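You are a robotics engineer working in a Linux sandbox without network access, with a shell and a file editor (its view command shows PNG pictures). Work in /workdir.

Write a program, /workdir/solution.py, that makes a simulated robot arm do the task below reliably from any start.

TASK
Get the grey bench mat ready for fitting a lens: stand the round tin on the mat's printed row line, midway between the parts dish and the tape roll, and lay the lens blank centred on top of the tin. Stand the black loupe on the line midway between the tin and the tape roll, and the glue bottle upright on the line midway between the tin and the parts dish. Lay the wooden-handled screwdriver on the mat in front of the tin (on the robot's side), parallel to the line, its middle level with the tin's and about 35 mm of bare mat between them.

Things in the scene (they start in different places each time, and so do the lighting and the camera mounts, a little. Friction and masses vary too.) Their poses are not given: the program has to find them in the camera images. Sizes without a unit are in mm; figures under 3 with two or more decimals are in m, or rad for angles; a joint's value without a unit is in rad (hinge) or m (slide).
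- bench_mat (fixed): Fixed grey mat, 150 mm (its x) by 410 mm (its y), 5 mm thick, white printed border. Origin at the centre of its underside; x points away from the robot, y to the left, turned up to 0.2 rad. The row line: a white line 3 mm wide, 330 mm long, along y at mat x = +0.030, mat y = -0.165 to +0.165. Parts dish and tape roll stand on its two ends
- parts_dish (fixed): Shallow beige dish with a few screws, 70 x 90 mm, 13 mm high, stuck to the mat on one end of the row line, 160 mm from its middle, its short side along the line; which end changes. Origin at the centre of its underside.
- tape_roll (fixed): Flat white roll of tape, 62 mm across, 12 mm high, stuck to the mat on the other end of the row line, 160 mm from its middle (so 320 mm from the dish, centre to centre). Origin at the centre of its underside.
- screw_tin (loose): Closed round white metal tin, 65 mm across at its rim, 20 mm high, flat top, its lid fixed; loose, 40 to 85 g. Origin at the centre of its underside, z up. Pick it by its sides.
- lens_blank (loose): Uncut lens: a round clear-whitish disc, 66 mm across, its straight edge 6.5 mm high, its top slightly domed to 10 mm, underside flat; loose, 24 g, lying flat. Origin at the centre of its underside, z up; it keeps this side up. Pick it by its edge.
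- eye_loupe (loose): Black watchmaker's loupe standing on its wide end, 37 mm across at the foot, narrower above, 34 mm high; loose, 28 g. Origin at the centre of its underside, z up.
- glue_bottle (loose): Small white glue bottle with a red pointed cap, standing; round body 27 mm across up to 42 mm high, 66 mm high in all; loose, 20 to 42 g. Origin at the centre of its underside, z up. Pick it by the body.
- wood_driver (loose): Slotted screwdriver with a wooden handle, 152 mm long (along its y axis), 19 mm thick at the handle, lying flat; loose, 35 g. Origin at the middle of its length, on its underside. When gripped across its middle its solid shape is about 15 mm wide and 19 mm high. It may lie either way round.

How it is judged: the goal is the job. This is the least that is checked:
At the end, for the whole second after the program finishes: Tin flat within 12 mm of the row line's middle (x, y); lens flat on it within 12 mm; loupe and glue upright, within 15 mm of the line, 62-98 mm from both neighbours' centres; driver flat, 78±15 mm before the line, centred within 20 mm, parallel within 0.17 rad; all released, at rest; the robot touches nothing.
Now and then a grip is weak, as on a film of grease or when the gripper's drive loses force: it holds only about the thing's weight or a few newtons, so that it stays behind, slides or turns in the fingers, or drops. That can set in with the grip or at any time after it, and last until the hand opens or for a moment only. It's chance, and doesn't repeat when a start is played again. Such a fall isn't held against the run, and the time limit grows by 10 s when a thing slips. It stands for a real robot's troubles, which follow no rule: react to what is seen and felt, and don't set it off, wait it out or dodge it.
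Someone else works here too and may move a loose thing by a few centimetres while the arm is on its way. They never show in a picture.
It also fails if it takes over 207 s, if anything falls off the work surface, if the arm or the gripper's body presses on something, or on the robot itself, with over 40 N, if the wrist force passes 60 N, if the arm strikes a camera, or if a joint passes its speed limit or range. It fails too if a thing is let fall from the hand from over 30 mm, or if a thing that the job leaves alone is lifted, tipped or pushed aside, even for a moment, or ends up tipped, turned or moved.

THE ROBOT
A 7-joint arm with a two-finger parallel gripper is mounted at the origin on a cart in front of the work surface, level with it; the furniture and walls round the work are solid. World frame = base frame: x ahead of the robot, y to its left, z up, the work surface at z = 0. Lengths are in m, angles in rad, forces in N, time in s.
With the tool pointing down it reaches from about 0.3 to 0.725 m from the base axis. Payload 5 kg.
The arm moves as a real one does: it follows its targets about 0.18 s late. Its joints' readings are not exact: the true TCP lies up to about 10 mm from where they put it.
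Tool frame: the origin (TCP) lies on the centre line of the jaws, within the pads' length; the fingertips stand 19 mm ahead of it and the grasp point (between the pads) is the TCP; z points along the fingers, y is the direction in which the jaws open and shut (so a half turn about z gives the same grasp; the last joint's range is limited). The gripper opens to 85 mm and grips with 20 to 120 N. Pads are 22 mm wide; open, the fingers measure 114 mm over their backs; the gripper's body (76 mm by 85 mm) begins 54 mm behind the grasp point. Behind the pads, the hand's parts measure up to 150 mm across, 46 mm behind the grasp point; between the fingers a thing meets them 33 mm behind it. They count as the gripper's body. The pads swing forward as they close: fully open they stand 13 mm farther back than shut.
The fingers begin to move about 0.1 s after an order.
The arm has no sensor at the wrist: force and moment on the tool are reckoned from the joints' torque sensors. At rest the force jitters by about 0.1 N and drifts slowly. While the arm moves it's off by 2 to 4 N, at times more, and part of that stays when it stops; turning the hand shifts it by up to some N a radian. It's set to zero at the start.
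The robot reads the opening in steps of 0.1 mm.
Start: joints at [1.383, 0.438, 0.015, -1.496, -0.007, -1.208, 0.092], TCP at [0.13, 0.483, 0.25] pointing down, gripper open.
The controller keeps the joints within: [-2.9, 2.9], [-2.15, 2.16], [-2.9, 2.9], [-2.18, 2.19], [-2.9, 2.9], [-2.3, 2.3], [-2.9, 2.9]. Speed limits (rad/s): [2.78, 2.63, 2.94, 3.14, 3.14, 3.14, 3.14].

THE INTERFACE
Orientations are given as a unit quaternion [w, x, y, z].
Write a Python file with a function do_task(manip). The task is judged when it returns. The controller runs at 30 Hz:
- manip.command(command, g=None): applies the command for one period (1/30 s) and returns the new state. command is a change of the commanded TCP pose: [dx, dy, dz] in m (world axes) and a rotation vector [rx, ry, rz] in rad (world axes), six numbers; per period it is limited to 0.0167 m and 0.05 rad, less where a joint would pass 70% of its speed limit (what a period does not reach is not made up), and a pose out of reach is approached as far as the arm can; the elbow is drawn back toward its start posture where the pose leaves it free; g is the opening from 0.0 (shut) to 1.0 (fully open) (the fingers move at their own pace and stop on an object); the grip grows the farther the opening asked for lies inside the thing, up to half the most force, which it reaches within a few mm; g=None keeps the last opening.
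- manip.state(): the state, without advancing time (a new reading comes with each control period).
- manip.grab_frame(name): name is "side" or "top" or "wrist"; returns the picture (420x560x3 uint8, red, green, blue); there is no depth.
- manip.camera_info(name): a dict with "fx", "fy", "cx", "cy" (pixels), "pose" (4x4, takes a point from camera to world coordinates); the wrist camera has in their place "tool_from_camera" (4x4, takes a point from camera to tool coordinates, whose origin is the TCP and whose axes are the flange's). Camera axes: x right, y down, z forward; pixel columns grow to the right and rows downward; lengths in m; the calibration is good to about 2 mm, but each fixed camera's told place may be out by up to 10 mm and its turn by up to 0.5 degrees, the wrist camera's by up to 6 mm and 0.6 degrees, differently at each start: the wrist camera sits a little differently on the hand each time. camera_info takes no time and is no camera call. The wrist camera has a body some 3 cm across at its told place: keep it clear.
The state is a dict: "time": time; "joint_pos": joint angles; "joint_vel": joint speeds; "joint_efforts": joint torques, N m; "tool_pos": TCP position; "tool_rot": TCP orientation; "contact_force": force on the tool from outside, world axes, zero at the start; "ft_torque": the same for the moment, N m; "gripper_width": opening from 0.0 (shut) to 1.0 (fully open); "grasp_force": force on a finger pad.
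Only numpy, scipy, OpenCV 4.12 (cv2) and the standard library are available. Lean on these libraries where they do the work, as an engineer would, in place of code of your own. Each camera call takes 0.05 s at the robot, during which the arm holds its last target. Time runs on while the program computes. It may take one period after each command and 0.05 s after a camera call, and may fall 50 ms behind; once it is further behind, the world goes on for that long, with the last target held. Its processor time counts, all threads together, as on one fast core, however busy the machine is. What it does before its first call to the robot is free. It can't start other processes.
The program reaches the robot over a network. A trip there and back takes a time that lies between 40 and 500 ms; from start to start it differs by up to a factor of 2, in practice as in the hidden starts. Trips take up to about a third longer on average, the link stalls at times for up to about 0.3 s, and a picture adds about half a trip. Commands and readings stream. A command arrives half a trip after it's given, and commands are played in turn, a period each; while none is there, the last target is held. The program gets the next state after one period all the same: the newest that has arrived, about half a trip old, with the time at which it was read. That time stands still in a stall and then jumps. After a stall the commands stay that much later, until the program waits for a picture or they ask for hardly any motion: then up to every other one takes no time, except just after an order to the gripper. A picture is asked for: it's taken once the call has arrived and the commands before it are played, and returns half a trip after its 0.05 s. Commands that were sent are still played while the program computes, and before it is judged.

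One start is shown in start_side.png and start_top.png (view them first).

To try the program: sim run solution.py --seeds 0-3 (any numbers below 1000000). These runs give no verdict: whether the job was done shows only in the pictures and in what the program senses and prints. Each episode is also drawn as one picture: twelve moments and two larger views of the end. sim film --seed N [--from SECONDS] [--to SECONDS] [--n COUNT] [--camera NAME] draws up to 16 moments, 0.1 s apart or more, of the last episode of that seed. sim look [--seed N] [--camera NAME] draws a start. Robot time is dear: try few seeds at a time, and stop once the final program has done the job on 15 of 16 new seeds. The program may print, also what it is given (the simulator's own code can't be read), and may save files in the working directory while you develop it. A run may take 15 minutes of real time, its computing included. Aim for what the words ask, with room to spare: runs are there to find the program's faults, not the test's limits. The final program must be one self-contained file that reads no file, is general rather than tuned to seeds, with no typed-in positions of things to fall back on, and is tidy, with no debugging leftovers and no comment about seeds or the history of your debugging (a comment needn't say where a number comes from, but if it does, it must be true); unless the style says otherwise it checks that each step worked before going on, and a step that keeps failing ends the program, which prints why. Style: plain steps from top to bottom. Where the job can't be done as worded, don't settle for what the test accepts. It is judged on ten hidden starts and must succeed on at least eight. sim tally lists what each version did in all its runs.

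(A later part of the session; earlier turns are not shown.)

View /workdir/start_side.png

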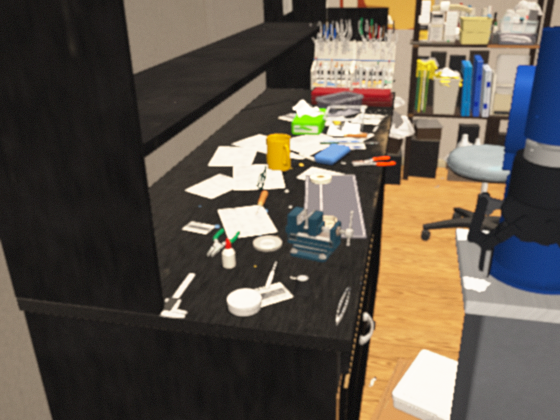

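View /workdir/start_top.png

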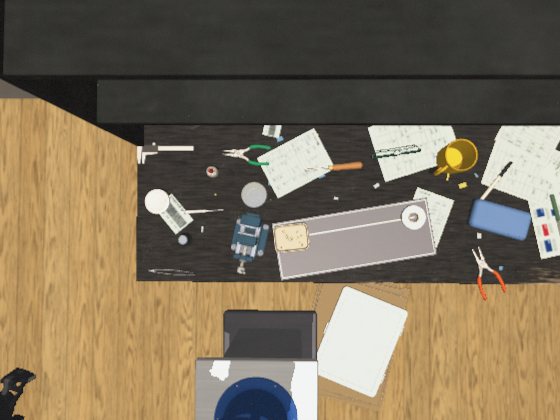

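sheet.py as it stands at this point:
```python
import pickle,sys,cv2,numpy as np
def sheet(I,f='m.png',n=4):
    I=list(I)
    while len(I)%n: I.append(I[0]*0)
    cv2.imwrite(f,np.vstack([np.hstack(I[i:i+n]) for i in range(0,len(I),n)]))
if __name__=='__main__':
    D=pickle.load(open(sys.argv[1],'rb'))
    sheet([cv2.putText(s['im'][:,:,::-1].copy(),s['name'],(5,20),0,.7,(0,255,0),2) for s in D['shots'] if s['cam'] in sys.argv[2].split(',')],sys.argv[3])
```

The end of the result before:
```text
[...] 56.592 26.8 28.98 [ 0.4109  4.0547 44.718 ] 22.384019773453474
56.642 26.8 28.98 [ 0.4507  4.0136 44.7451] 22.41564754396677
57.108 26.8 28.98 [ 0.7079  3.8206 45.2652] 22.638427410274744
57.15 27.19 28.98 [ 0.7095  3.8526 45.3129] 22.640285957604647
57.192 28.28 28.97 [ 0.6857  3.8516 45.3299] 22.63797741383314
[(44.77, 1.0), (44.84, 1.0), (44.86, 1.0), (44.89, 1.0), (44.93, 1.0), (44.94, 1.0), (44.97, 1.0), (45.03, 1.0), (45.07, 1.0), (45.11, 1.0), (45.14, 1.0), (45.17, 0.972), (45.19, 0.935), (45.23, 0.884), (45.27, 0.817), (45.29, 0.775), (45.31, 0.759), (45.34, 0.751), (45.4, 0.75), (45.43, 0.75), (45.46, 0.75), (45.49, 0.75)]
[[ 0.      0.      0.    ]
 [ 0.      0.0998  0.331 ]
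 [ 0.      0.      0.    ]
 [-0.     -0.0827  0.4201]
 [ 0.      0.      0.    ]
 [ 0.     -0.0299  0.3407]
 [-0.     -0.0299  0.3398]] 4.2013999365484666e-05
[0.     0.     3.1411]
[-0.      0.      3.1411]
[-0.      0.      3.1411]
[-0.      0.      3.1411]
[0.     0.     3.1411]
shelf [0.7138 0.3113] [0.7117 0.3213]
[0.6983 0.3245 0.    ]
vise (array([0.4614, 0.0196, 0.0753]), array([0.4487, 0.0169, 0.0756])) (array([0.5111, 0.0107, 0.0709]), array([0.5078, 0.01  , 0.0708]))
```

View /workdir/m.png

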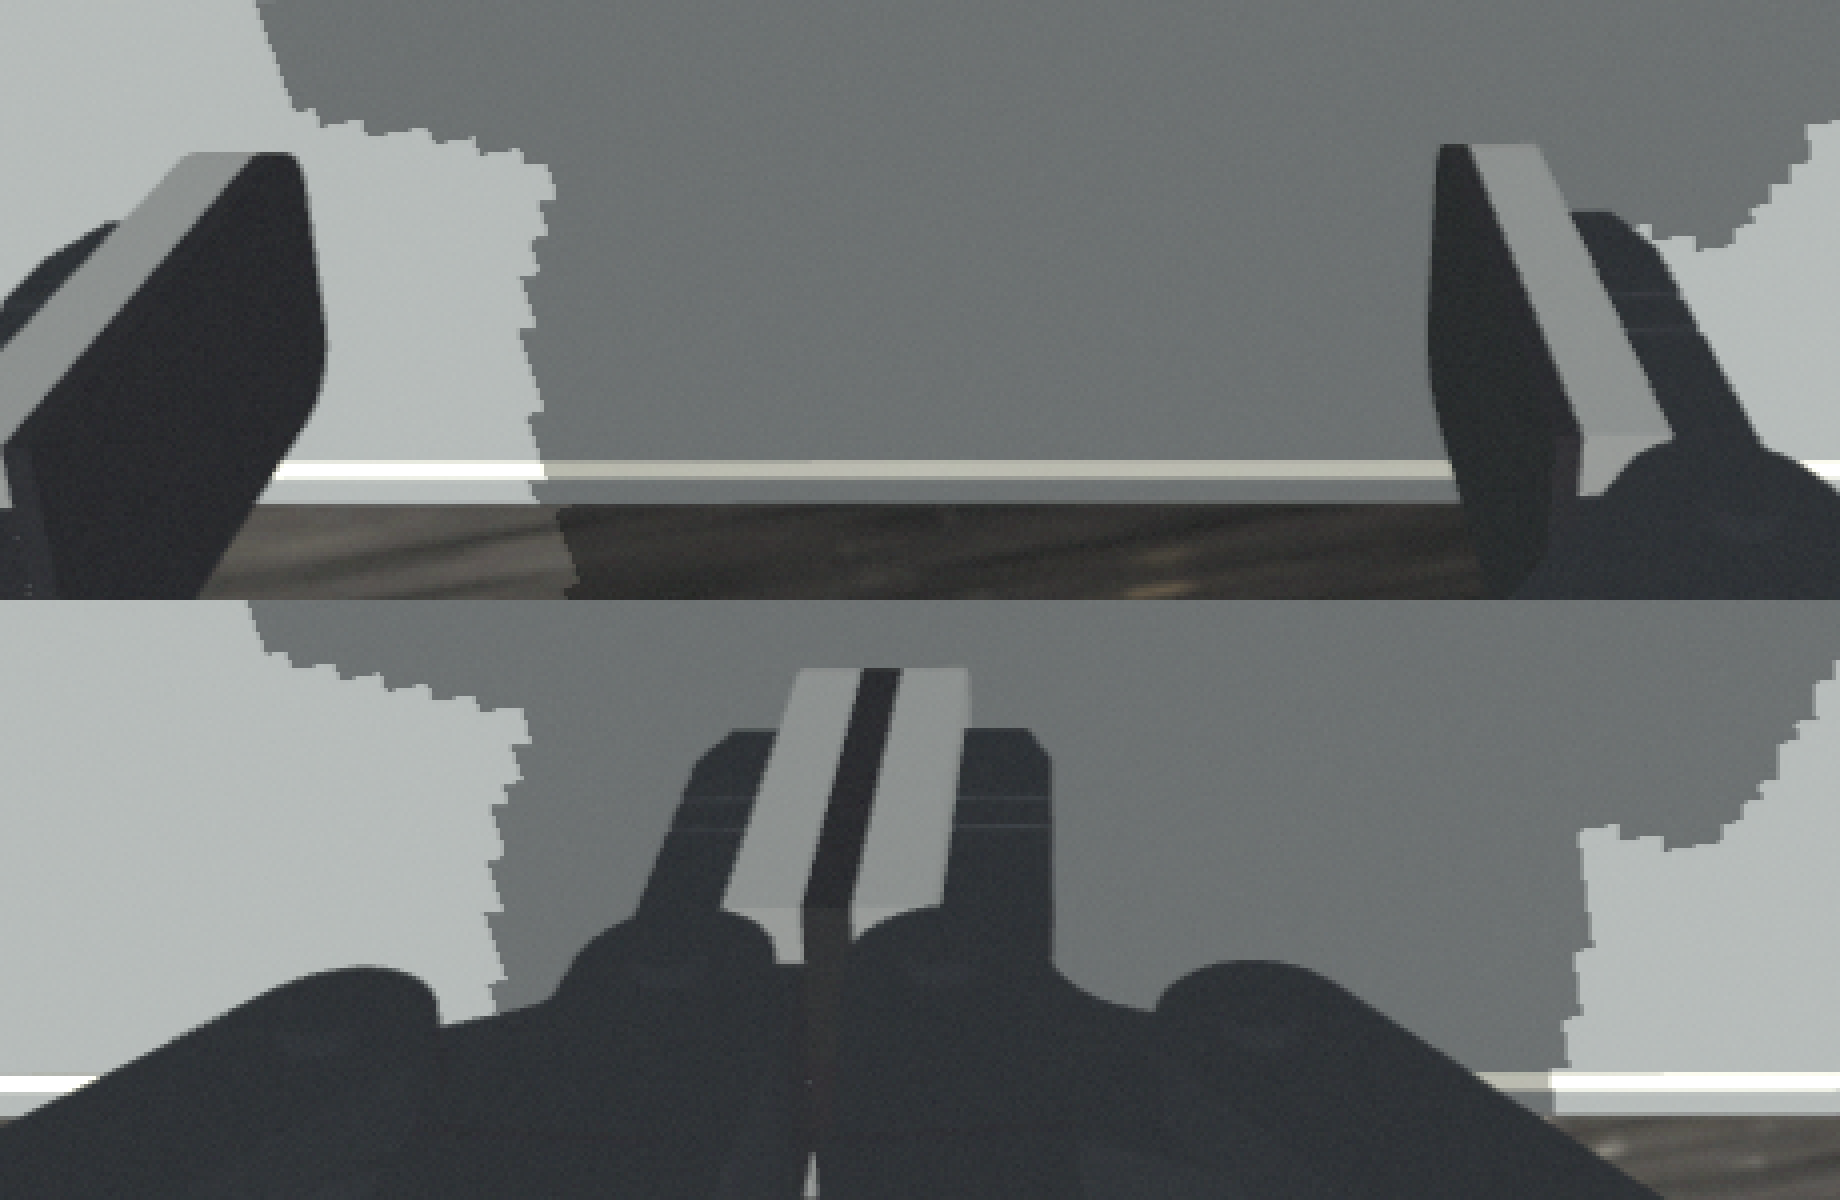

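```bash
cd /workdir; cat plib.py > probe.py; cat >> probe.py <<'E'
def do_task(m):
    a=A(m)
    a.move([.50,.14,.13],down(0),v=.35,w=1.3); a.move([.555,.14,.06]); a.shot('loupe_near')
    a.move([.64,.14,.06],down(np.pi/2),w=1.3);a.move([.60,.19,.06]); a.shot('loupe_side')
    a.move([.602,.138,.07]); a.shot('loupe_over')
    for z in (.050,.044,.038,.032,.027):
        a.move([.602,.138,z]); a.wait(.4); a.wait(1.2,.2); print(z,a.s['gripper_width']*85,a.s['grasp_force'],a.s['contact_force']); 
        if z==.027:
            w=a.s['gripper_width']; a.shot('held')
            for d in (3,2,1.5,1,.5): a.wait(.9,w-d/85); print(d,a.s['gripper_width']*85,a.s['grasp_force'])
        a.wait(.6,.6)
    a.wait(.5,1.);a.move([.60,.14,.12]); a.move([.59,.07,.11]); a.shot('glue_side')
    a.save('d/probe1.pk')
E
sim run probe.py --seeds 0;python3 sheet.py d/probe1.pk wrist m.png; python3 -c "
import pickle,cv2,numpy as np
D=pickle.load(open('d/probe1.pk','rb'));S={(s['name'],s['cam']):s['im'][:,:,::-1] for s in D['shots']}
D=pickle.load(open('d/probe0.pk','rb'));S.update({(s['name'],s['cam']):s['im'][:,:,::-1] for s in D['shots']})
g=lambda i:(255*(i/255)**.5).astype('u1')
z=lambda i:cv2.resize(g(i),None,fx=1.3,fy=1.3)
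I=[z(S[n,'wrist']) for n in ('loupe_near','loupe_side','loupe_over','held','glue_side','tin')]
cv2.imwrite('m.png',np.vstack([np.hstack(I[:3]),np.hstack(I[3:])]))"
```

View /workdir/m.png

```text
seed 0: ran (31.23 s)
  peaks (forces smoothed over 0.04 s; joint_speed as a share of its limit): {'wrist_N': 36.5, 'joint_speed': 0.36}
  printed:
    loupe_near 3.73 [0.0008 0.0007 0.001 ] [ 0.0009 -0.0024  0.    ] [ 2.6726 -2.938  -1.4036] [ 0.3727  0.8487 -0.0874 -1.4021  0.0844 -0.8918  0.2624]
    loupe_side 7.03 [0.0003 0.0001 0.0025] [ 0.0009 -0.0022 -0.0004] [-1.8885 -0.0842 -1.5146] [ 0.2423  0.8738  0.2419 -1.2904 -0.2199 -1.0007 -1.051 ]
    loupe_over 8.53 [-0.0003  0.0001  0.0023] [ 0.001  -0.0017  0.0005] [-1.1481  0.4822 -0.1789] [ 0.1874  0.8446  0.1925 -1.3197 -0.1713 -0.9914 -1.1606]
    0.05 23.539227166276344 58.62933609285392 [ 3.6989  2.6925 22.1207]
    0.044 29.560889929742387 0.4191841734063928 [-0.4231  0.593   0.462 ]
    0.038 27.59016393442623 58.417437431635335 [ 0.9236  3.3716 20.0588]
    0.032 29.889344262295083 58.43149331049062 [-4.1437  2.7715 24.7573]
    0.027 31.860070257611245 57.322598703322 [-5.464  -6.0364 35.5182]
    held 22.03 [-0.0002 -0.0002  0.0004] [ 0.0006  0.0006 -0.0003] [-4.0126 -4.5306 32.9921] [ 0.2372  0.9308  0.1039 -1.3012 -0.1042 -0.9153 -1.2068]
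    3 31.750585480093676 57.43709409493022
    2 31.750585480093676 57.437635078676976
    1.5 31.750585480093676 57.50728389364667
    1 31.750585480093676 57.51207607041579
    0.5 34.48770491803279 5.357177080468318
    glue_side 29.68 [ 0.0003 -0.0004  0.0004] [ 0.0017  0.0004 -0.0015] [-1.7939  0.896  -0.7773] [ 0.1355  0.7712  0.0924 -1.348  -0.0732 -1.0257 -1.329 ]
seed 0 drawn, picture: /workdir/pics/film_3_0.png
1 run
```

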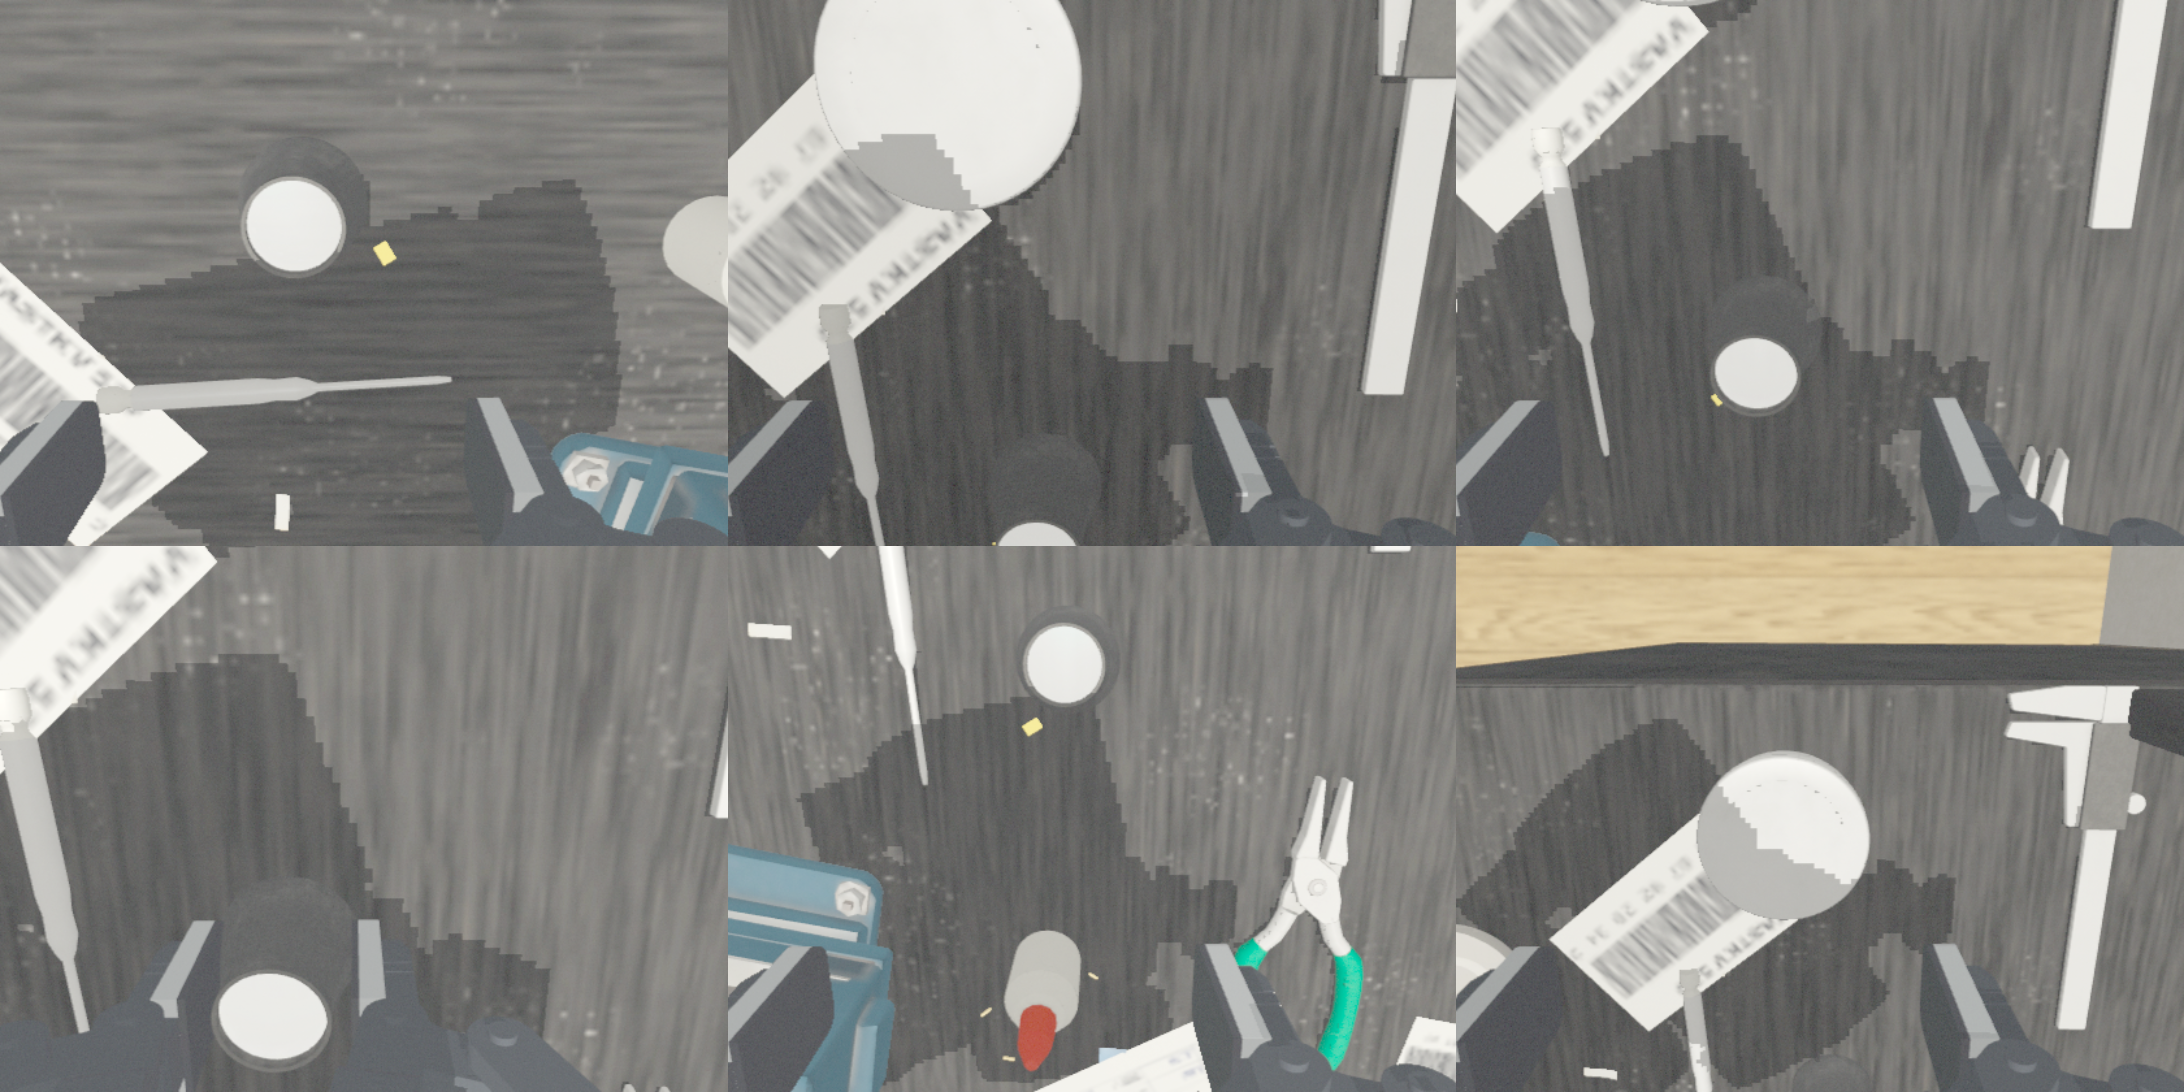

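```bash
cd /workdir; python3 -c "
import pickle,numpy as np
L=pickle.load(open('d/probe1.pk','rb'))['log']
p=None
for l in L:
    if l['time']>8.5 and l['time']<28:
        k=(round(l['gripper_width']*85,1),round(l['grasp_force'],0))
        if k!=p: print(round(l['time'],2),k[0],round(l['grasp_force'],2),np.round(l['contact_force'][2],1),round(l['tool_pos'][2]*1e3,1),end=' | ')
        p=k
"
```

```text
8.53 85.0 0.0 -0.2 72.3 | 9.77 83.6 0.0 -0.4 51.0 | 9.8 79.5 0.0 -0.2 51.0 | 9.83 75.1 0.0 -0.0 51.0 | 9.87 70.6 0.0 -0.0 51.0 | 9.9 65.9 0.0 0.3 51.1 | 9.94 60.0 0.0 0.5 51.1 | 9.97 55.1 0.0 0.5 51.1 | 10.01 50.1 0.0 0.2 51.1 | 10.03 46.3 0.0 0.2 51.1 | 10.07 41.2 0.0 0.3 51.0 | 10.09 37.2 0.0 0.7 50.8 | 10.14 29.5 0.14 0.8 50.4 | 10.18 24.3 51.26 35.7 50.3 | 10.21 23.6 59.19 37.9 50.3 | 10.3 23.5 58.9 29.5 50.4 | 10.6 23.4 58.4 16.2 50.5 | 10.63 23.4 58.56 15.7 50.5 | 10.67 23.4 59.69 21.9 50.5 | 10.73 23.4 60.58 27.0 50.4 | 10.85 23.4 60.44 26.2 50.4 | 10.97 25.0 21.81 9.7 50.3 | 10.99 28.1 0.0 0.1 50.0 | 11.03 34.3 0.0 -0.1 49.6 | 11.07 39.2 0.0 0.2 49.3 | 11.1 44.1 0.0 -0.3 48.9 | 11.13 49.0 0.0 -0.3 48.7 | 11.17 50.8 0.0 -0.6 48.6 | 11.2 51.0 0.0 -0.8 48.7 | 12.37 49.6 0.0 -0.3 44.4 | 12.38 47.5 0.0 -0.3 44.4 | 12.43 40.3 0.0 -0.7 44.4 | 12.47 35.4 0.0 -0.5 44.6 | 12.49 31.6 0.2 -0.1 44.7 | 12.53 25.9 54.67 19.8 45.0 | 12.57 25.5 58.22 10.6 45.1 | 12.59 25.4 58.03 5.0 45.1 | 12.73 25.4 59.29 24.9 45.3 | 12.77 25.4 57.74 17.3 45.4 | 12.79 26.7 22.46 9.8 45.4 | 12.82 27.9 7.28 2.2 45.4 | 12.86 28.7 2.41 0.8 45.4 | 12.88 28.9 1.03 0.3 45.4 | 12.92 29.0 0.7 0.4 45.3 | 12.97 29.2 0.57 0.3 44.9 | 13.01 29.3 0.42 0.4 44.7 | 13.03 29.3 0.58 0.3 44.5 | 13.1 29.6 0.54 0.4 44.2 | 13.12 29.6 0.42 0.5 44.2 | 13.3 29.6 0.53 0.2 44.1 | 13.43 29.5 0.58 0.3 44.3 | 13.5 29.3 0.58 0.5 44.5 | 13.52 29.6 0.19 0.2 44.6 | 13.53 31.6 0.0 0.2 44.6 | 13.6 41.4 0.0 0.2 44.7 | 13.63 46.3 0.0 -0.0 44.7 | 13.67 50.3 0.0 -0.0 44.7 | 13.69 50.9 0.0 -0.1 44.7 | 13.72 51.0 0.0 -0.2 44.7 | 14.93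 48.6 0.0 -0.4 38.8 | 14.96 45.1 0.0 -0.4 38.8 | 14.99 40.3 0.0 -0.3 38.8 | 15.04 32.8 0.0 -0.3 38.8 | 15.07 29.3 28.34 15.1 38.9 | 15.1 27.8 58.52 30.7 39.0 | 15.13 27.7 58.51 26.6 39.0 | 15.16 27.7 58.5 25.3 39.0 | 15.5 27.6 58.43 20.9 39.1 | 15.86 27.6 58.79 21.6 39.1 | 16.1 27.6 58.45 19.8 39.1 | 16.12 29.1 19.51 3.1 38.9 | 16.16 33.5 0.0 0.2 39.0 | 16.18 37.1 0.0 -0.7 38.9 | 16.23 43.4 0.0 0.2 39.0 | 16.26 48.3 0.0 0.1 39.0 | 16.29 50.7 0.0 -0.0 39.0 | 16.34 51.0 0.0 0.2 39.0 | 17.52 50.5 0.0 -0.3 32.6 | 17.55 46.3 0.0 -0.4 32.6 | 17.59 40.3 0.0 -0.5 32.6 | 17.62 35.4 0.0 -0.6 32.7 | 17.67 30.1 60.43 25.5 32.9 | 17.7 29.9 58.5 28.0 32.9 | 17.73 29.9 58.46 28.2 32.9 | 18.73 32.3 0.91 -1.5 32.7 | 18.77 36.9 0.0 0.2 32.7 | 18.8 41.8 0.0 -0.7 32.6 | 18.81 43.0 0.0 -0.2 32.6 | 18.84 48.0 0.0 -0.7 32.5 | 18.88 50.7 0.0 -0.4 32.5 | 18.9 50.9 0.0 -0.6 32.5 | 18.93 51.0 0.0 -0.4 32.5 | 20.13 48.6 0.0 0.3 27.1 | 20.17 43.9 0.0 0.3 27.1 | 20.2 39.1 0.0 0.2 27.1 | 20.23 35.4 1.14 0.9 27.1 | 20.26 32.0 58.08 26.3 27.4 | 20.29 31.9 57.45 34.5 27.4 | 22.03 31.8 57.43 33.0 27.4 | 24.64 31.8 57.51 31.5 27.4 | 25.98 32.1 49.31 5.9 27.2 | 26.0 33.4 19.1 3.5 27.2 | 26.03 34.3 7.83 3.8 27.2 | 26.07 34.5 6.26 3.4 27.2 | 26.32 34.5 5.49 2.2 27.2 | 26.92 35.0 0.7 0.7 27.2 | 27.13 51.0 0.0 0.1 27.2 | 27.61 52.4 0.0 0.2 27.2 | 27.67 60.4 0.0 0.1 27.2 | 27.7 65.1 0.0 0.0 27.2 | 27.73 69.9 0.0 -0.0 27.2 | 27.76 73.2 0.0 -0.0 27.2 | 27.8 78.7 0.0 0.0 27.2 | 27.83 83.0 0.0 -0.0 27.2 | 27.87 84.9 0.0 0.1 27.2 | 27.91 85.0 0.0 0.1 27.2 |
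```

```bash
cd /workdir; cat > part1.py <<'E'
"""Lay out the bench mat for fitting a lens.

The top camera finds everything roughly. The wrist camera, calibrated on the fingertips, measures
the mat and each thing from close by, in the arm's own (slightly wrong) coordinates. Things are
carried low and set down by touch, and every step is checked. Units: m, rad, N, s.
"""
from dataclasses import dataclass

import cv2
import numpy as np
from scipy import ndimage
from scipy.optimize import least_squares
from scipy.spatial.transform import Rotation

cv2.setNumThreads(1)

# Furniture: the free part of the bench top ends in front of the shelf.
BENCH_LOW, BENCH_HIGH = np.array([0.365, -0.60]), np.array([0.76, 0.33])
SHELF_X = 0.70
VISE_HEIGHT = 0.08

# The mat, in its own frame.
MAT_HALF = np.array([0.075, 0.205])
MAT_THICK = 0.005
LINE_X = 0.030
LINE_END = 0.160
DRIVER_GAP = 0.0325 + 0.035 + 0.0095      # tin's radius, bare mat, half the handle

# The hand and its motion.
PERIOD = 1 / 30
FULL_OPENING = 0.085
ACROSS = -np.pi / 2                       # yaw with the jaws along x and the camera on the right
HOVER = 0.12                              # TCP height at which the empty hand clears everything
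CARRY = 0.020                             # gap under a carried thing


@dataclass(eq=False)
class Thing:
    name: str
    width: float                # where it is gripped
    height: float
    tip_height: float           # of the fingertips above its underside when gripped
    rings: tuple = ()           # (radius, height) circles that span its bright outline
    pos: np.ndarray = None      # where it was last seen: x, y and the z of its underside
    heading: float = 0.0        # the driver's direction from butt to blade
    goal: np.ndarray = None


def make_things():
    return (Thing("tin", 0.065, 0.020, 0.004, ((0.0325, 0.0185), (0.0315, 0.001))),
            Thing("lens", 0.066, 0.010, 0.001, ((0.033, 0.0065), (0.033, 0.0))),
            Thing("loupe", 0.034, 0.034, 0.005, ((0.0116, 0.034),)),
            Thing("glue", 0.027, 0.066, 0.020, ((0.0135, 0.042), (0.0135, 0.001))),
            Thing("driver", 0.018, 0.019, 0.004))


class StepFailed(Exception):
    """A step that cannot be completed; it ends the program."""


def unit(angle):
    return np.stack([np.cos(angle), np.sin(angle)], -1)


def at(xy, z):
    xy = np.asarray(xy, float)[..., :2]
    return np.concatenate([xy, np.broadcast_to(z, xy.shape[:-1])[..., None]], -1)


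def apart(a, b):
    return np.linalg.norm(np.asarray(a)[..., :2] - np.asarray(b)[..., :2], axis=-1)


def half_turn(angle):
    """The same direction without its sense, within +-pi/2."""
    return (angle + np.pi / 2) % np.pi - np.pi / 2


def on_mat(mat, x, y):
    """World point on top of the mat, whose pose is (x, y, z of its top, yaw)."""
    x, y = np.broadcast_arrays(x, y)
    return at(mat[:2] + x[..., None] * unit(mat[3]) + y[..., None] * unit(mat[3] + np.pi / 2), mat[2])


def tip_ahead(opening):
    """How far the fingertips stand ahead of the TCP; they swing on an arc."""
    return 0.019 - 0.0572 + np.sqrt(0.0575 ** 2 - (opening / 2 - 0.0055) ** 2)


# ---------------------------------------------------------------- seeing

class View:
    """A picture with the pose of the camera that took it."""

    def __init__(self, image, info, pose):
        self.image, self.pose = image, np.array(pose)
        self.focal = np.array([info["fx"], info["fy"]])
        self.centre = np.array([info["cx"], info["cy"]])
        grey = cv2.cvtColor(image, cv2.COLOR_RGB2GRAY).astype(np.float32)
        self.shade = np.log(cv2.GaussianBlur(grey, (0, 0), 0.7) + 15)

    def project(self, points):
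        local = (points - self.pose[:3, 3]) @ self.pose[:3, :3]
        return local[..., :2] / local[..., 2:] * self.focal + self.centre

    def flatten(self, layer, z, step, near=None, reach=None):
        """Resample a layer on the level plane z, over the bench or its part round a point."""
        low, high = BENCH_LOW, BENCH_HIGH
        if near is not None:
            low, high = np.maximum(low, near[:2] - reach), np.minimum(high, near[:2] + reach)
        grid = np.stack(np.meshgrid(*map(np.arange, low, high, (step, step)), indexing="ij"), -1)
        pixels = self.project(at(grid, z)).astype(np.float32)
        return cv2.remap(layer, pixels, None, cv2.INTER_LINEAR, borderMode=cv2.BORDER_REPLICATE), grid

    def blobs(self, hues, saturation, z, step, near=None, reach=None):
        """The points on the plane z of each patch of one colour, the largest first."""
        flat, grid = self.flatten(self.image, z, step, near, reach)
        hue, sat, value = cv2.split(cv2.cvtColor(flat.astype(np.float32), cv2.COLOR_RGB2HSV))
        mask = ((hue - hues[0]) % 360 < hues[1] - hues[0]) & (sat > saturation) & (value > 35)
        labels, count = ndimage.label(ndimage.binary_opening(mask))
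        sizes = np.bincount(labels.ravel(), minlength=count + 1)[1:]
        return [grid[labels == i + 1] for i in np.argsort(-sizes)[:12]]


def slopes(shade, soft=0.06):
    """Brightness gradients, scaled so that all clear edges count alike."""
    gradient = np.dstack(np.gradient(cv2.GaussianBlur(shade, (0, 0), 1.0)))
    return gradient / (np.linalg.norm(gradient, axis=2, keepdims=True) + soft)


def match_shape(flat_slopes, shape):
    """How well the outline of a bright shape fits at each place, from -1 to 1."""
    template = np.dstack(np.gradient(cv2.GaussianBlur(shape.astype(np.float32), (0, 0), 0.8)))
    template /= np.linalg.norm(template, axis=2).sum()
    return sum(cv2.filter2D(flat_slopes[..., i], -1, template[..., i], borderType=cv2.BORDER_CONSTANT)
               for i in range(2))


def find_discs(view, radius, z, step, near=None, reach=None):
    """(score, xy) of bright discs on the plane z, the best first."""
    flat, grid = view.flatten(view.shade, z, step, near, reach)
    cells = np.arange(-int(radius / step) - 4, int(radius / step) + 5)
    disc = np.clip(radius / step - np.hypot(*np.meshgrid(cells, cells)) + 0.5, 0, 1)
    score = match_shape(slopes(flat), disc)
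    peaks = (score == ndimage.maximum_filter(score, int(radius / step))) & (score > 0.1)
    return sorted(zip(score[peaks], grid[peaks]), key=lambda peak: -peak[0])


def find_edges(view, pixels, normals, reach):
    """Along each normal, the offset to the steepest fall in brightness, and whether there is one."""
    offsets = np.arange(-reach, reach + 0.1, 0.25)
    rays = (pixels[:, None] + offsets[:, None] * normals[:, None]).astype(np.float32)
    fall = -np.gradient(cv2.remap(view.shade, rays, None, cv2.INTER_CUBIC), offsets, axis=1)
    fall = ndimage.gaussian_filter1d(fall, 2, axis=1)
    inside = np.all((rays > 2) & (rays < np.array(view.shade.shape[::-1]) - 3), axis=(1, 2))
    return offsets[fall.argmax(1)], inside & (fall.max(1) > 0.015), inside


def fit_outline(views, outline, guess, spread, reaches=(10, 5, 3)):
    """Fit outline(view, params) -> (pixels, outward normals) to the edges in the views.

    Returns the parameters and the share of the outline in view that lies on an edge.
    """
    params = guess = np.array(guess, float)
    for reach in reaches:
        seen = []
        for view in views:
            pixels, normals = outline(view, params)
            offsets, found, inside = find_edges(view, pixels, normals, reach)
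            seen.append((view, pixels + offsets[:, None] * normals, normals, found, inside))

        def misfit(p):
            return np.concatenate([((outline(view, p)[0] - edges) * normals).sum(1)[found]
                                   for view, edges, normals, found, _ in seen])

        params = least_squares(lambda p: np.r_[misfit(p), (p - guess) / spread], params, loss="cauchy",
                               f_scale=reach / 5, x_scale=spread, max_nfev=12).x
    in_view = sum(inside.sum() for *_, inside in seen)
    return params, (np.abs(misfit(params)) < 1.2).sum() / max(in_view, 20)


def straight_edges(view, points, outward):
    """Pixels and normals of points on edges; outward is a small step to the dark side."""
    pixels = view.project(points)
    along = view.project(points + np.cross(outward, [0, 0, 1])) - pixels
    normals = along[:, ::-1] * [1, -1] / np.linalg.norm(along, axis=1, keepdims=True)
    side = np.sign(((view.project(points + outward) - pixels) * normals).sum(1, keepdims=True))
    return pixels, normals * side


def mat_outline(view, mat):
    """The mat's four sides and both edges of the row line."""
    across, along, line = np.linspace(-0.07, 0.07, 30), np.linspace(-0.2, 0.2, 60), np.linspace(-0.11, 0.11, 30)
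    points, outward = [], []
    for side in (-1, 1):
        for x, y, step in ((side * MAT_HALF[0], along, (side, 0)), (across, side * MAT_HALF[1], (0, side)),
                           (LINE_X + side * 0.0015, line, (side, 0))):
            points.append(on_mat(mat, x, y))
            outward.append(on_mat(mat, x + 1e-3 * step[0], y + 1e-3 * step[1]) - points[-1])
    return straight_edges(view, np.vstack(points), np.vstack(outward))


def round_outline(rings):
    """The outline of a round thing as a function of the centre of its underside."""
    circle = unit(np.linspace(0, 2 * np.pi, 120, endpoint=False))
    shape = np.vstack([at(radius * circle, z) for radius, z in rings])
    normals = circle[::2]

    def outline(view, pos):
        pixels = view.project(pos + shape)
        return pixels[(normals @ pixels.T).argmax(1)], normals

    return outline


def calibrate_on_fingers(image, info):
    """Correct the wrist camera's place on the hand from a picture of the open fingers over the mat."""
    mount = np.array(info["tool_from_camera"])
    view = View(image, info, mount)
    view.shade = -view.shade
    z = tip_ahead(FULL_OPENING)

    def pad_ends(view, shift):
        points, outward = [], []
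        for side in (-1, 1):
            points += [(x, side * FULL_OPENING / 2, z) for x in np.linspace(-0.006, 0.007, 12)]
            outward += [(0, -side * 1e-3, 0)] * 12
            points += [(0.011, side * y, z) for y in np.linspace(0.0430, 0.0440, 6)]
            outward += [(1e-3, 0, 0)] * 6
        return straight_edges(view, np.array(points) - shift, np.array(outward))

    shift, quality = fit_outline([view], pad_ends, np.zeros(3), np.full(3, 0.01), (26, 14, 6, 3))
    mount[:3, 3] += shift
    return mount, quality


def find_mat(view):
    """The mat's pose in a view of the whole bench, and the end of it (+-1) that has the tape roll."""
    step = 0.0025
    flat, grid = view.flatten(view.shade, MAT_THICK, step)
    flat_slopes = slopes(flat)
    cells = np.stack(np.meshgrid(np.arange(-52, 53), np.arange(-94, 95), indexing="ij"), -1) * step
    best = (-1.0, None)
    for yaw in np.arange(-0.24, 0.25, 0.02):
        inset = np.minimum(MAT_HALF[0] - np.abs(cells @ unit(yaw)), MAT_HALF[1] - np.abs(cells @ unit(yaw + np.pi / 2)))
        score = match_shape(flat_slopes, np.clip(inset / step + 0.5, 0, 1))
        if score.max() > best[0]:
            best = (score.max(), np.r_[grid.reshape(-1, 2)[score.argmax()], MAT_THICK, yaw])
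    mat, quality = fit_outline([view], mat_outline, best[1], np.array([0.01, 0.01, 1e-4, 0.05]), (3, 2))
    if quality < 0.5:
        raise StepFailed("the mat is not to be seen")

    def roundness(end):
        centre = on_mat(mat, LINE_X, end * LINE_END)
        flat, grid = view.flatten(view.shade, MAT_THICK + 0.012, 0.001, centre, 0.03)
        radius = apart(grid, centre)
        return flat[(radius > 0.017) & (radius < 0.027)].mean() - flat[(radius > 0.006) & (radius < 0.013)].mean()

    return mat, max((-1, 1), key=roundness)


def find_driver(view, base, step, near=None, reach=None):
    """The middle of the driver's length and its heading, from the wooden handle."""
    for points in view.blobs((12, 36), 0.40, base + 0.0095, step, near, reach):
        if len(points) * step ** 2 < 6e-4:
            break
        centre = points.mean(0)
        axes = np.linalg.svd(points - centre, full_matrices=False)[2]
        along, across = axes @ (points - centre).T
        if not (0.060 < np.ptp(along) < 0.105 and 0.011 < np.ptp(across) < 0.028):
            continue
        sense = 1 if (along < along.min() + 0.02).sum() > (along > along.max() - 0.02).sum() else -1
        direction = sense * axes[0]
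        butt = centre + direction * np.percentile(sense * along, 0.5)
        return at(butt + 0.076 * direction, base), np.arctan2(direction[1], direction[0])
    return None


def candidates(view, thing, base, step, near=None, reach=None):
    """Places where a round thing may stand, the likeliest first."""
    if thing.name == "glue":
        caps = view.blobs((-20, 14), 0.45, base + 0.055, step, near, reach)
        return [cap.mean(0) for cap in caps if len(cap) * step ** 2 > 2e-5 and np.ptp(cap, axis=0).max() < 0.035]
    radius, z = thing.rings[0]
    return [xy for _, xy in find_discs(view, radius, base + z, step, near, reach)[:8]]
E
cat > t1.py <<'E'
exec(open('part1.py').read())
import pickle,time
np.set_printoptions(precision=4,suppress=True)
D=pickle.load(open('d/probe0.pk','rb'));D1=pickle.load(open('d/probe1.pk','rb'));I=D['info']
S={s['name']:s for s in D['shots']+D1['shots'] if s['cam']=='wrist'}
def tool(s):
    T=np.eye(4);T[:3,:3]=Rotation.from_quat(s['tool_rot'],scalar_first=True).as_matrix();T[:3,3]=s['tool_pos'];return T
M,q=calibrate_on_fingers(S['low']['im'],I['wrist']);print(M[:3,3]-I['wrist']['tool_from_camera'][:3,3],q)
V=lambda n:View(S[n]['im'],I['wrist'],tool(S[n]['st'])@M)
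top=View(D['shots'][0]['im'],I['top'],I['top']['pose'])
t=time.time();mat,e=find_mat(top);print(mat,e,time.time()-t)
for ns in (['mat1'],['mat2'],['mat'],['low'],['up'],['touch'],['mat1','mat2','low']):
    print(ns,fit_outline([V(n) for n in ns],mat_outline,mat,np.array([.02,.02,.01,.05]),(30,15,6,3)))
tin,lens,loupe,glue,drv=make_things()
for th,ns in ((lens,['survey','lens','lens-1.6','lens0.0','lens1.6']),(tin,['tin','loupe_side','survey']),(loupe,['loupe','loupe_near','loupe_over','glue_side']),(glue,['glue','loupe','glue_side'])):
    for n in ns:
        v=V(n);t=time.time();near={'lens':(.44,.19),'tin':(.58,.27),'loupe':(.6,.14),'glue':(.59,.02)}[th.name]
        c=candidates(v,th,.005,.001,np.array(near),.1)
        print(th.name,n,c[0],fit_outline([v],round_outline(th.rings),at(c[0],.005),np.full(3,.005)),round(time.time()-t,3))
print(find_driver(V('driver'),.005,.001,np.array([.66,-.22]),.12),find_driver(top,0,.002))
E
python3 t1.py
```

```text
[ 0.0049 -0.0015  0.0037] 0.8333333333333334
[ 0.4891 -0.3048  0.005  -0.2009] 1 0.2279958724975586
['mat1'] (array([ 0.4957, -0.3076,  0.0089, -0.1965]), np.float64(0.8275862068965517))
['mat2'] (array([ 0.4953, -0.31  ,  0.0077, -0.1957]), np.float64(0.796875))
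['mat'] (array([ 0.4942, -0.3037,  0.0055, -0.1915]), np.float64(0.8461538461538461))
['low'] (array([ 0.4941, -0.3056,  0.0139, -0.1933]), np.float64(0.6875))
['up'] (array([ 0.4958, -0.3058,  0.0137, -0.1932]), np.float64(0.6901408450704225))
['touch'] (array([ 0.4952, -0.3057,  0.0139, -0.1929]), np.float64(1.0))
['mat1', 'mat2', 'low'] (array([ 0.4951, -0.3099,  0.0093, -0.1967]), np.float64(0.5607476635514018))
lens survey [0.439 0.195] (array([0.4388, 0.1946, 0.0064]), np.float64(0.9833333333333333)) 0.013
lens lens [0.44  0.192] (array([0.4393, 0.1923, 0.0035]), np.float64(0.95)) 0.013
lens lens-1.6 [0.437 0.191] (array([0.4376, 0.1922, 0.0042]), np.float64(1.0)) 0.013
lens lens0.0 [0.44  0.193] (array([0.4386, 0.1937, 0.0029]), np.float64(0.9333333333333333)) 0.014
lens lens1.6 [0.439 0.194] (array([0.4386, 0.1935, 0.0057]), np.float64(1.0)) 0.014
tin tin [0.583 0.27 ] (array([0.5818, 0.2688, 0.0058]), np.float64(0.7666666666666667)) 0.016
tin loupe_side [0.584 0.272] (array([0.5843, 0.2709, 0.0074]), np.float64(0.6666666666666666)) 0.015
tin survey [0.584 0.274] (array([ 0.5838,  0.2825, -0.0114]), np.float64(0.8947368421052632)) 0.014
loupe loupe [0.605 0.141] (array([ 0.6026,  0.1413, -0.0009]), np.float64(1.0)) 0.013
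loupe loupe_near [0.603 0.138] (array([0.6035, 0.1383, 0.0042]), np.float64(0.8)) 0.015
loupe loupe_over [0.603 0.142] (array([ 0.6023,  0.1379, -0.0025]), np.float64(0.9333333333333333)) 0.015
loupe glue_side [0.601 0.139] (array([0.601 , 0.1392, 0.002 ]), np.float64(0.75)) 0.015
glue glue [0.595  0.0179] (array([ 0.5894,  0.0198, -0.0129]), np.float64(0.7166666666666667)) 0.012
glue loupe [0.5947 0.0234] (array([ 0.5845,  0.0115, -0.0229]), np.float64(0.6333333333333333)) 0.014
glue glue_side [0.5911 0.0227] (array([ 0.5893,  0.0059, -0.0229]), np.float64(0.6333333333333333)) 0.013
(array([ 0.6701, -0.2087,  0.005 ]), np.float64(1.6585390722549602)) (array([ 0.6634, -0.2102,  0.    ]), np.float64(1.6574986813231551))
```

```bash
cd /workdir; cat > t2.py <<'E'
exec(open('t1.py').read().split('top=View')[0])
# bundle adjust on bench texture
names=['survey','lens','lens-1.6','lens0.0','lens1.6','tin','loupe','glue','loupe_near','loupe_side','loupe_over','glue_side']
sift=cv2.SIFT_create(contrastThreshold=.01);F={}
for n in names:
    g=cv2.cvtColor(S[n]['im'],cv2.COLOR_RGB2GRAY);g=(255*(g/255)**.5).astype('u1');F[n]=sift.detectAndCompute(g,None)
P=[]
for i,a in enumerate(names):
  for b in names[i+1:]:
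    m=[x for x,y in cv2.BFMatcher().knnMatch(F[a][1],F[b][1],k=2) if x.distance<.75*y.distance]
    if len(m)<15: continue
    A=np.array([F[a][0][x.queryIdx].pt for x in m]);B=np.array([F[b][0][x.trainIdx].pt for x in m])
    k=np.linalg.norm(A-B,axis=1)>8;A=A[k];B=B[k]
    if len(A)<15: continue
    H,k=cv2.findHomography(A,B,cv2.RANSAC,1.5);k=k.ravel()>0
    if k.sum()>15:P.append((a,b,A[k],B[k]))
print(len(P),sum(len(p[2]) for p in P))
w=I['wrist']
def res(x):
    Mm=w['tool_from_camera'].copy();Mm[:3,3]+=x[:3];Mm[:3,:3]=Mm[:3,:3]@Rotation.from_rotvec(x[3:6]).as_matrix()
    def bp(n,uv):
        T=tool(S[n]['st'])@Mm;p=(uv-.25-[w['cx'],w['cy']])/(w['fx']*(1+x[6]));p=p*(1+x[7]*(p**2).sum(1,keepdims=True))
        r=np.c_[p,np.ones(len(p))]@T[:3,:3].T;nn=np.array([x[9],x[10],1]);o=T[:3,3]
        return (o+r*((x[8]-nn@(o-[.52,.17,0]))/(r@nn))[:,None])[:,:2]
    return np.concatenate([(bp(a,A)-bp(b,B)).ravel() for a,b,A,B in P])*1e3
r=least_squares(res,np.zeros(11),loss='soft_l1',f_scale=.3,x_scale=.01);print(r.x,np.median(abs(r.fun)))
# straightness
mat=np.array([ 0.4942, -0.3037,  0.0055, -0.1915])
for n in ('mat','low'):
    v=V(n);m,_=fit_outline([v],mat_outline,mat,np.array([.02,.02,.01,.05]),(30,15,6,3));px,nr=mat_outline(v,m);o,f,i=find_edges(v,px,nr,5)
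    o[~f]=np.nan
    for a,b in ((0,60),(120,180),(90,120),(210,240),(60,90),(180,210)):print(n,o[a:b:2])
E
python3 t2.py
```

```text
[ 0.0049 -0.0015  0.0037] 0.8333333333333334
62 4819
[ 0.0048 -0.0047 -0.2547  0.0022  0.0159  0.0009  0.0155  0.0394  0.2615
 -0.0175 -0.0358] 0.9723347101861513
mat [-0.5  -0.5  -0.5  -0.25 -0.25 -0.25 -0.25 -0.25 -0.25 -0.25 -0.25 -0.25
 -0.25 -0.25 -0.25  0.    0.   -0.25  0.    0.   -0.25  0.    0.    0.
  0.    0.25  2.25  0.25  0.25  0.5 ]
mat [-1.   -0.75 -5.   -5.   -2.25 -5.   -5.   -5.   -5.    1.   -0.25  0.5
  0.25  0.25  0.25  0.5   0.5   0.    0.25  0.5   0.25  0.25  0.25  0.25
  0.25  0.5   0.5   0.25  0.25   nan]
mat [0.5  0.75 0.75 0.5  0.5  0.5  0.5  0.5  0.5  0.25 0.5  0.5  0.5  0.25
 0.25]
mat [-0.5   0.   -0.25 -0.25 -0.25  0.   -0.25 -0.25 -0.25  0.    0.    0.
  0.    0.   -0.25]
mat [-0.25  0.   -0.25  0.    0.25  0.25  0.25  5.   -1.5  -1.5  -2.   -2.75
 -3.25 -5.    1.25]
mat [nan nan nan nan nan nan nan nan nan nan nan nan nan nan nan]
low [  nan   nan   nan   nan   nan   nan  3.25 -3.5  -3.5   5.    4.   -3.5
  0.25 -2.5   3.     nan  4.5   5.   -0.25  5.     nan   nan   nan   nan
   nan   nan   nan   nan   nan   nan]
low [nan nan nan nan nan nan nan nan nan nan nan nan nan nan nan nan nan nan
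 nan nan nan nan nan nan nan nan nan nan nan nan]
low [0.   0.   0.   0.   0.   0.   0.   0.25 0.   0.   0.   0.    nan  nan
  nan]
low [ 0.    0.   -0.25  0.    0.25  0.    0.    0.   -0.25  0.    0.25  0.25
   nan   nan   nan]
low [nan nan nan nan nan nan nan nan nan nan nan nan nan nan nan]
low [nan nan nan nan nan nan nan nan nan nan nan nan nan nan nan]
```

```bash
cd /workdir; python3 - <<'E'
s=open('t2.py').read().split('# straightness')[0]
s=s.replace("*1e3\n","*1e3*.24/(.24-x[2]-x[8])\n").replace("r=least_squares(res,np.zeros(11),loss='soft_l1',f_scale=.3,x_scale=.01);print(r.x,np.median(abs(r.fun)))",
"""for z in (.003,.006):
    r=least_squares(lambda x:np.r_[res(x),(x[8]-z)*1e6],np.zeros(11),loss='soft_l1',f_scale=.3,x_scale=.01);print(r.x,np.median(abs(r.fun)))""")
exec(s)
E
```

```text
[ 0.0049 -0.0015  0.0037] 0.8333333333333334
62 4819
[ 0.0048 -0.0044 -0.0002  0.0049  0.0131  0.0038  0.0274  0.0249  0.003
 -0.0249 -0.0391] 0.9958733520876664
[ 0.0048 -0.0044 -0.0032  0.0049  0.0131  0.0038  0.0274  0.0249  0.006
 -0.0248 -0.0391] 0.9949516224782511
```

```bash
cd /workdir; cat > t3.py <<'E'
exec(open('t1.py').read().split('top=View')[0])
I['wrist']['fx']*=.98;I['wrist']['fy']*=.98
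M,q=calibrate_on_fingers(S['low']['im'],I['wrist']);print(M[:3,3]-I['wrist']['tool_from_camera'][:3,3],q)
out=[]
def go(ns,mk,g,xy):
    vs=[V(n) for n in ns]
    k=len(g)
    def ol(v,p):
        i=vs.index(v);return round_outline(mk(p[:k]))(v,at(p[k:k+2]+p[k+2+2*i:k+4+2*i],.005))
    p,q=fit_outline(vs,ol,np.r_[g,xy,np.zeros(2*len(vs))],np.r_[np.full(k+2,.01),np.full(2*len(vs),.001)],(12,8,5,3,3));print(ns,p,q)
    for v in vs:
        px,_=ol(v,p);im=cv2.resize(v.image[:,:,::-1],None,fx=3,fy=3,interpolation=cv2.INTER_CUBIC)
        for u in px:cv2.circle(im,tuple(int(a) for a in u*3+1.5),1,(0,255,0),-1)
        out.append(cv2.getRectSubPix(im,(480,480),tuple(px.mean(0)*3)))
go(['glue','loupe','glue_side'],lambda p:((p[0],p[1]),(p[2],0)),[.013,.040,.013],[.593,.02])
go(['loupe','loupe_near','loupe_over','glue_side'],lambda p:((p[0],p[1]),),[.0113,.034],[.603,.139])
go(['tin','loupe_side'],lambda p:((p[0],p[1]),(p[2],0)),[.032,.019,.031],[.583,.27])
go(['lens','lens1.6','survey'],lambda p:((p[0],p[1]),(p[0],0)),[.033,.0065],[.439,.193])
from sheet import sheet;sheet(out)
E
python3 t3.py
```

View /workdir/m.png

```text
[ 0.0049 -0.0015  0.0037] 0.8333333333333334
[ 0.0041 -0.0015  0.0065] 0.8333333333333334
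['glue', 'loupe', 'glue_side'] [ 0.0137  0.031   0.0137  0.593   0.019   0.0002  0.      0.      0.0016
 -0.0021 -0.0003] 0.85
['loupe', 'loupe_near', 'loupe_over', 'glue_side'] [ 0.0117  0.0305  0.6029  0.1396  0.0006  0.0016  0.     -0.0009 -0.0002
  0.0005 -0.002  -0.0002] 0.7875
['tin', 'loupe_side'] [ 0.0333  0.0172  0.0318  0.5832  0.2708 -0.0016 -0.0025  0.0002  0.0002] 0.7244897959183674
['lens', 'lens1.6', 'survey'] [ 0.0337  0.0042  0.4382  0.1927  0.0009 -0.0001  0.     -0.     -0.0008
  0.0029] 0.9611111111111111
```

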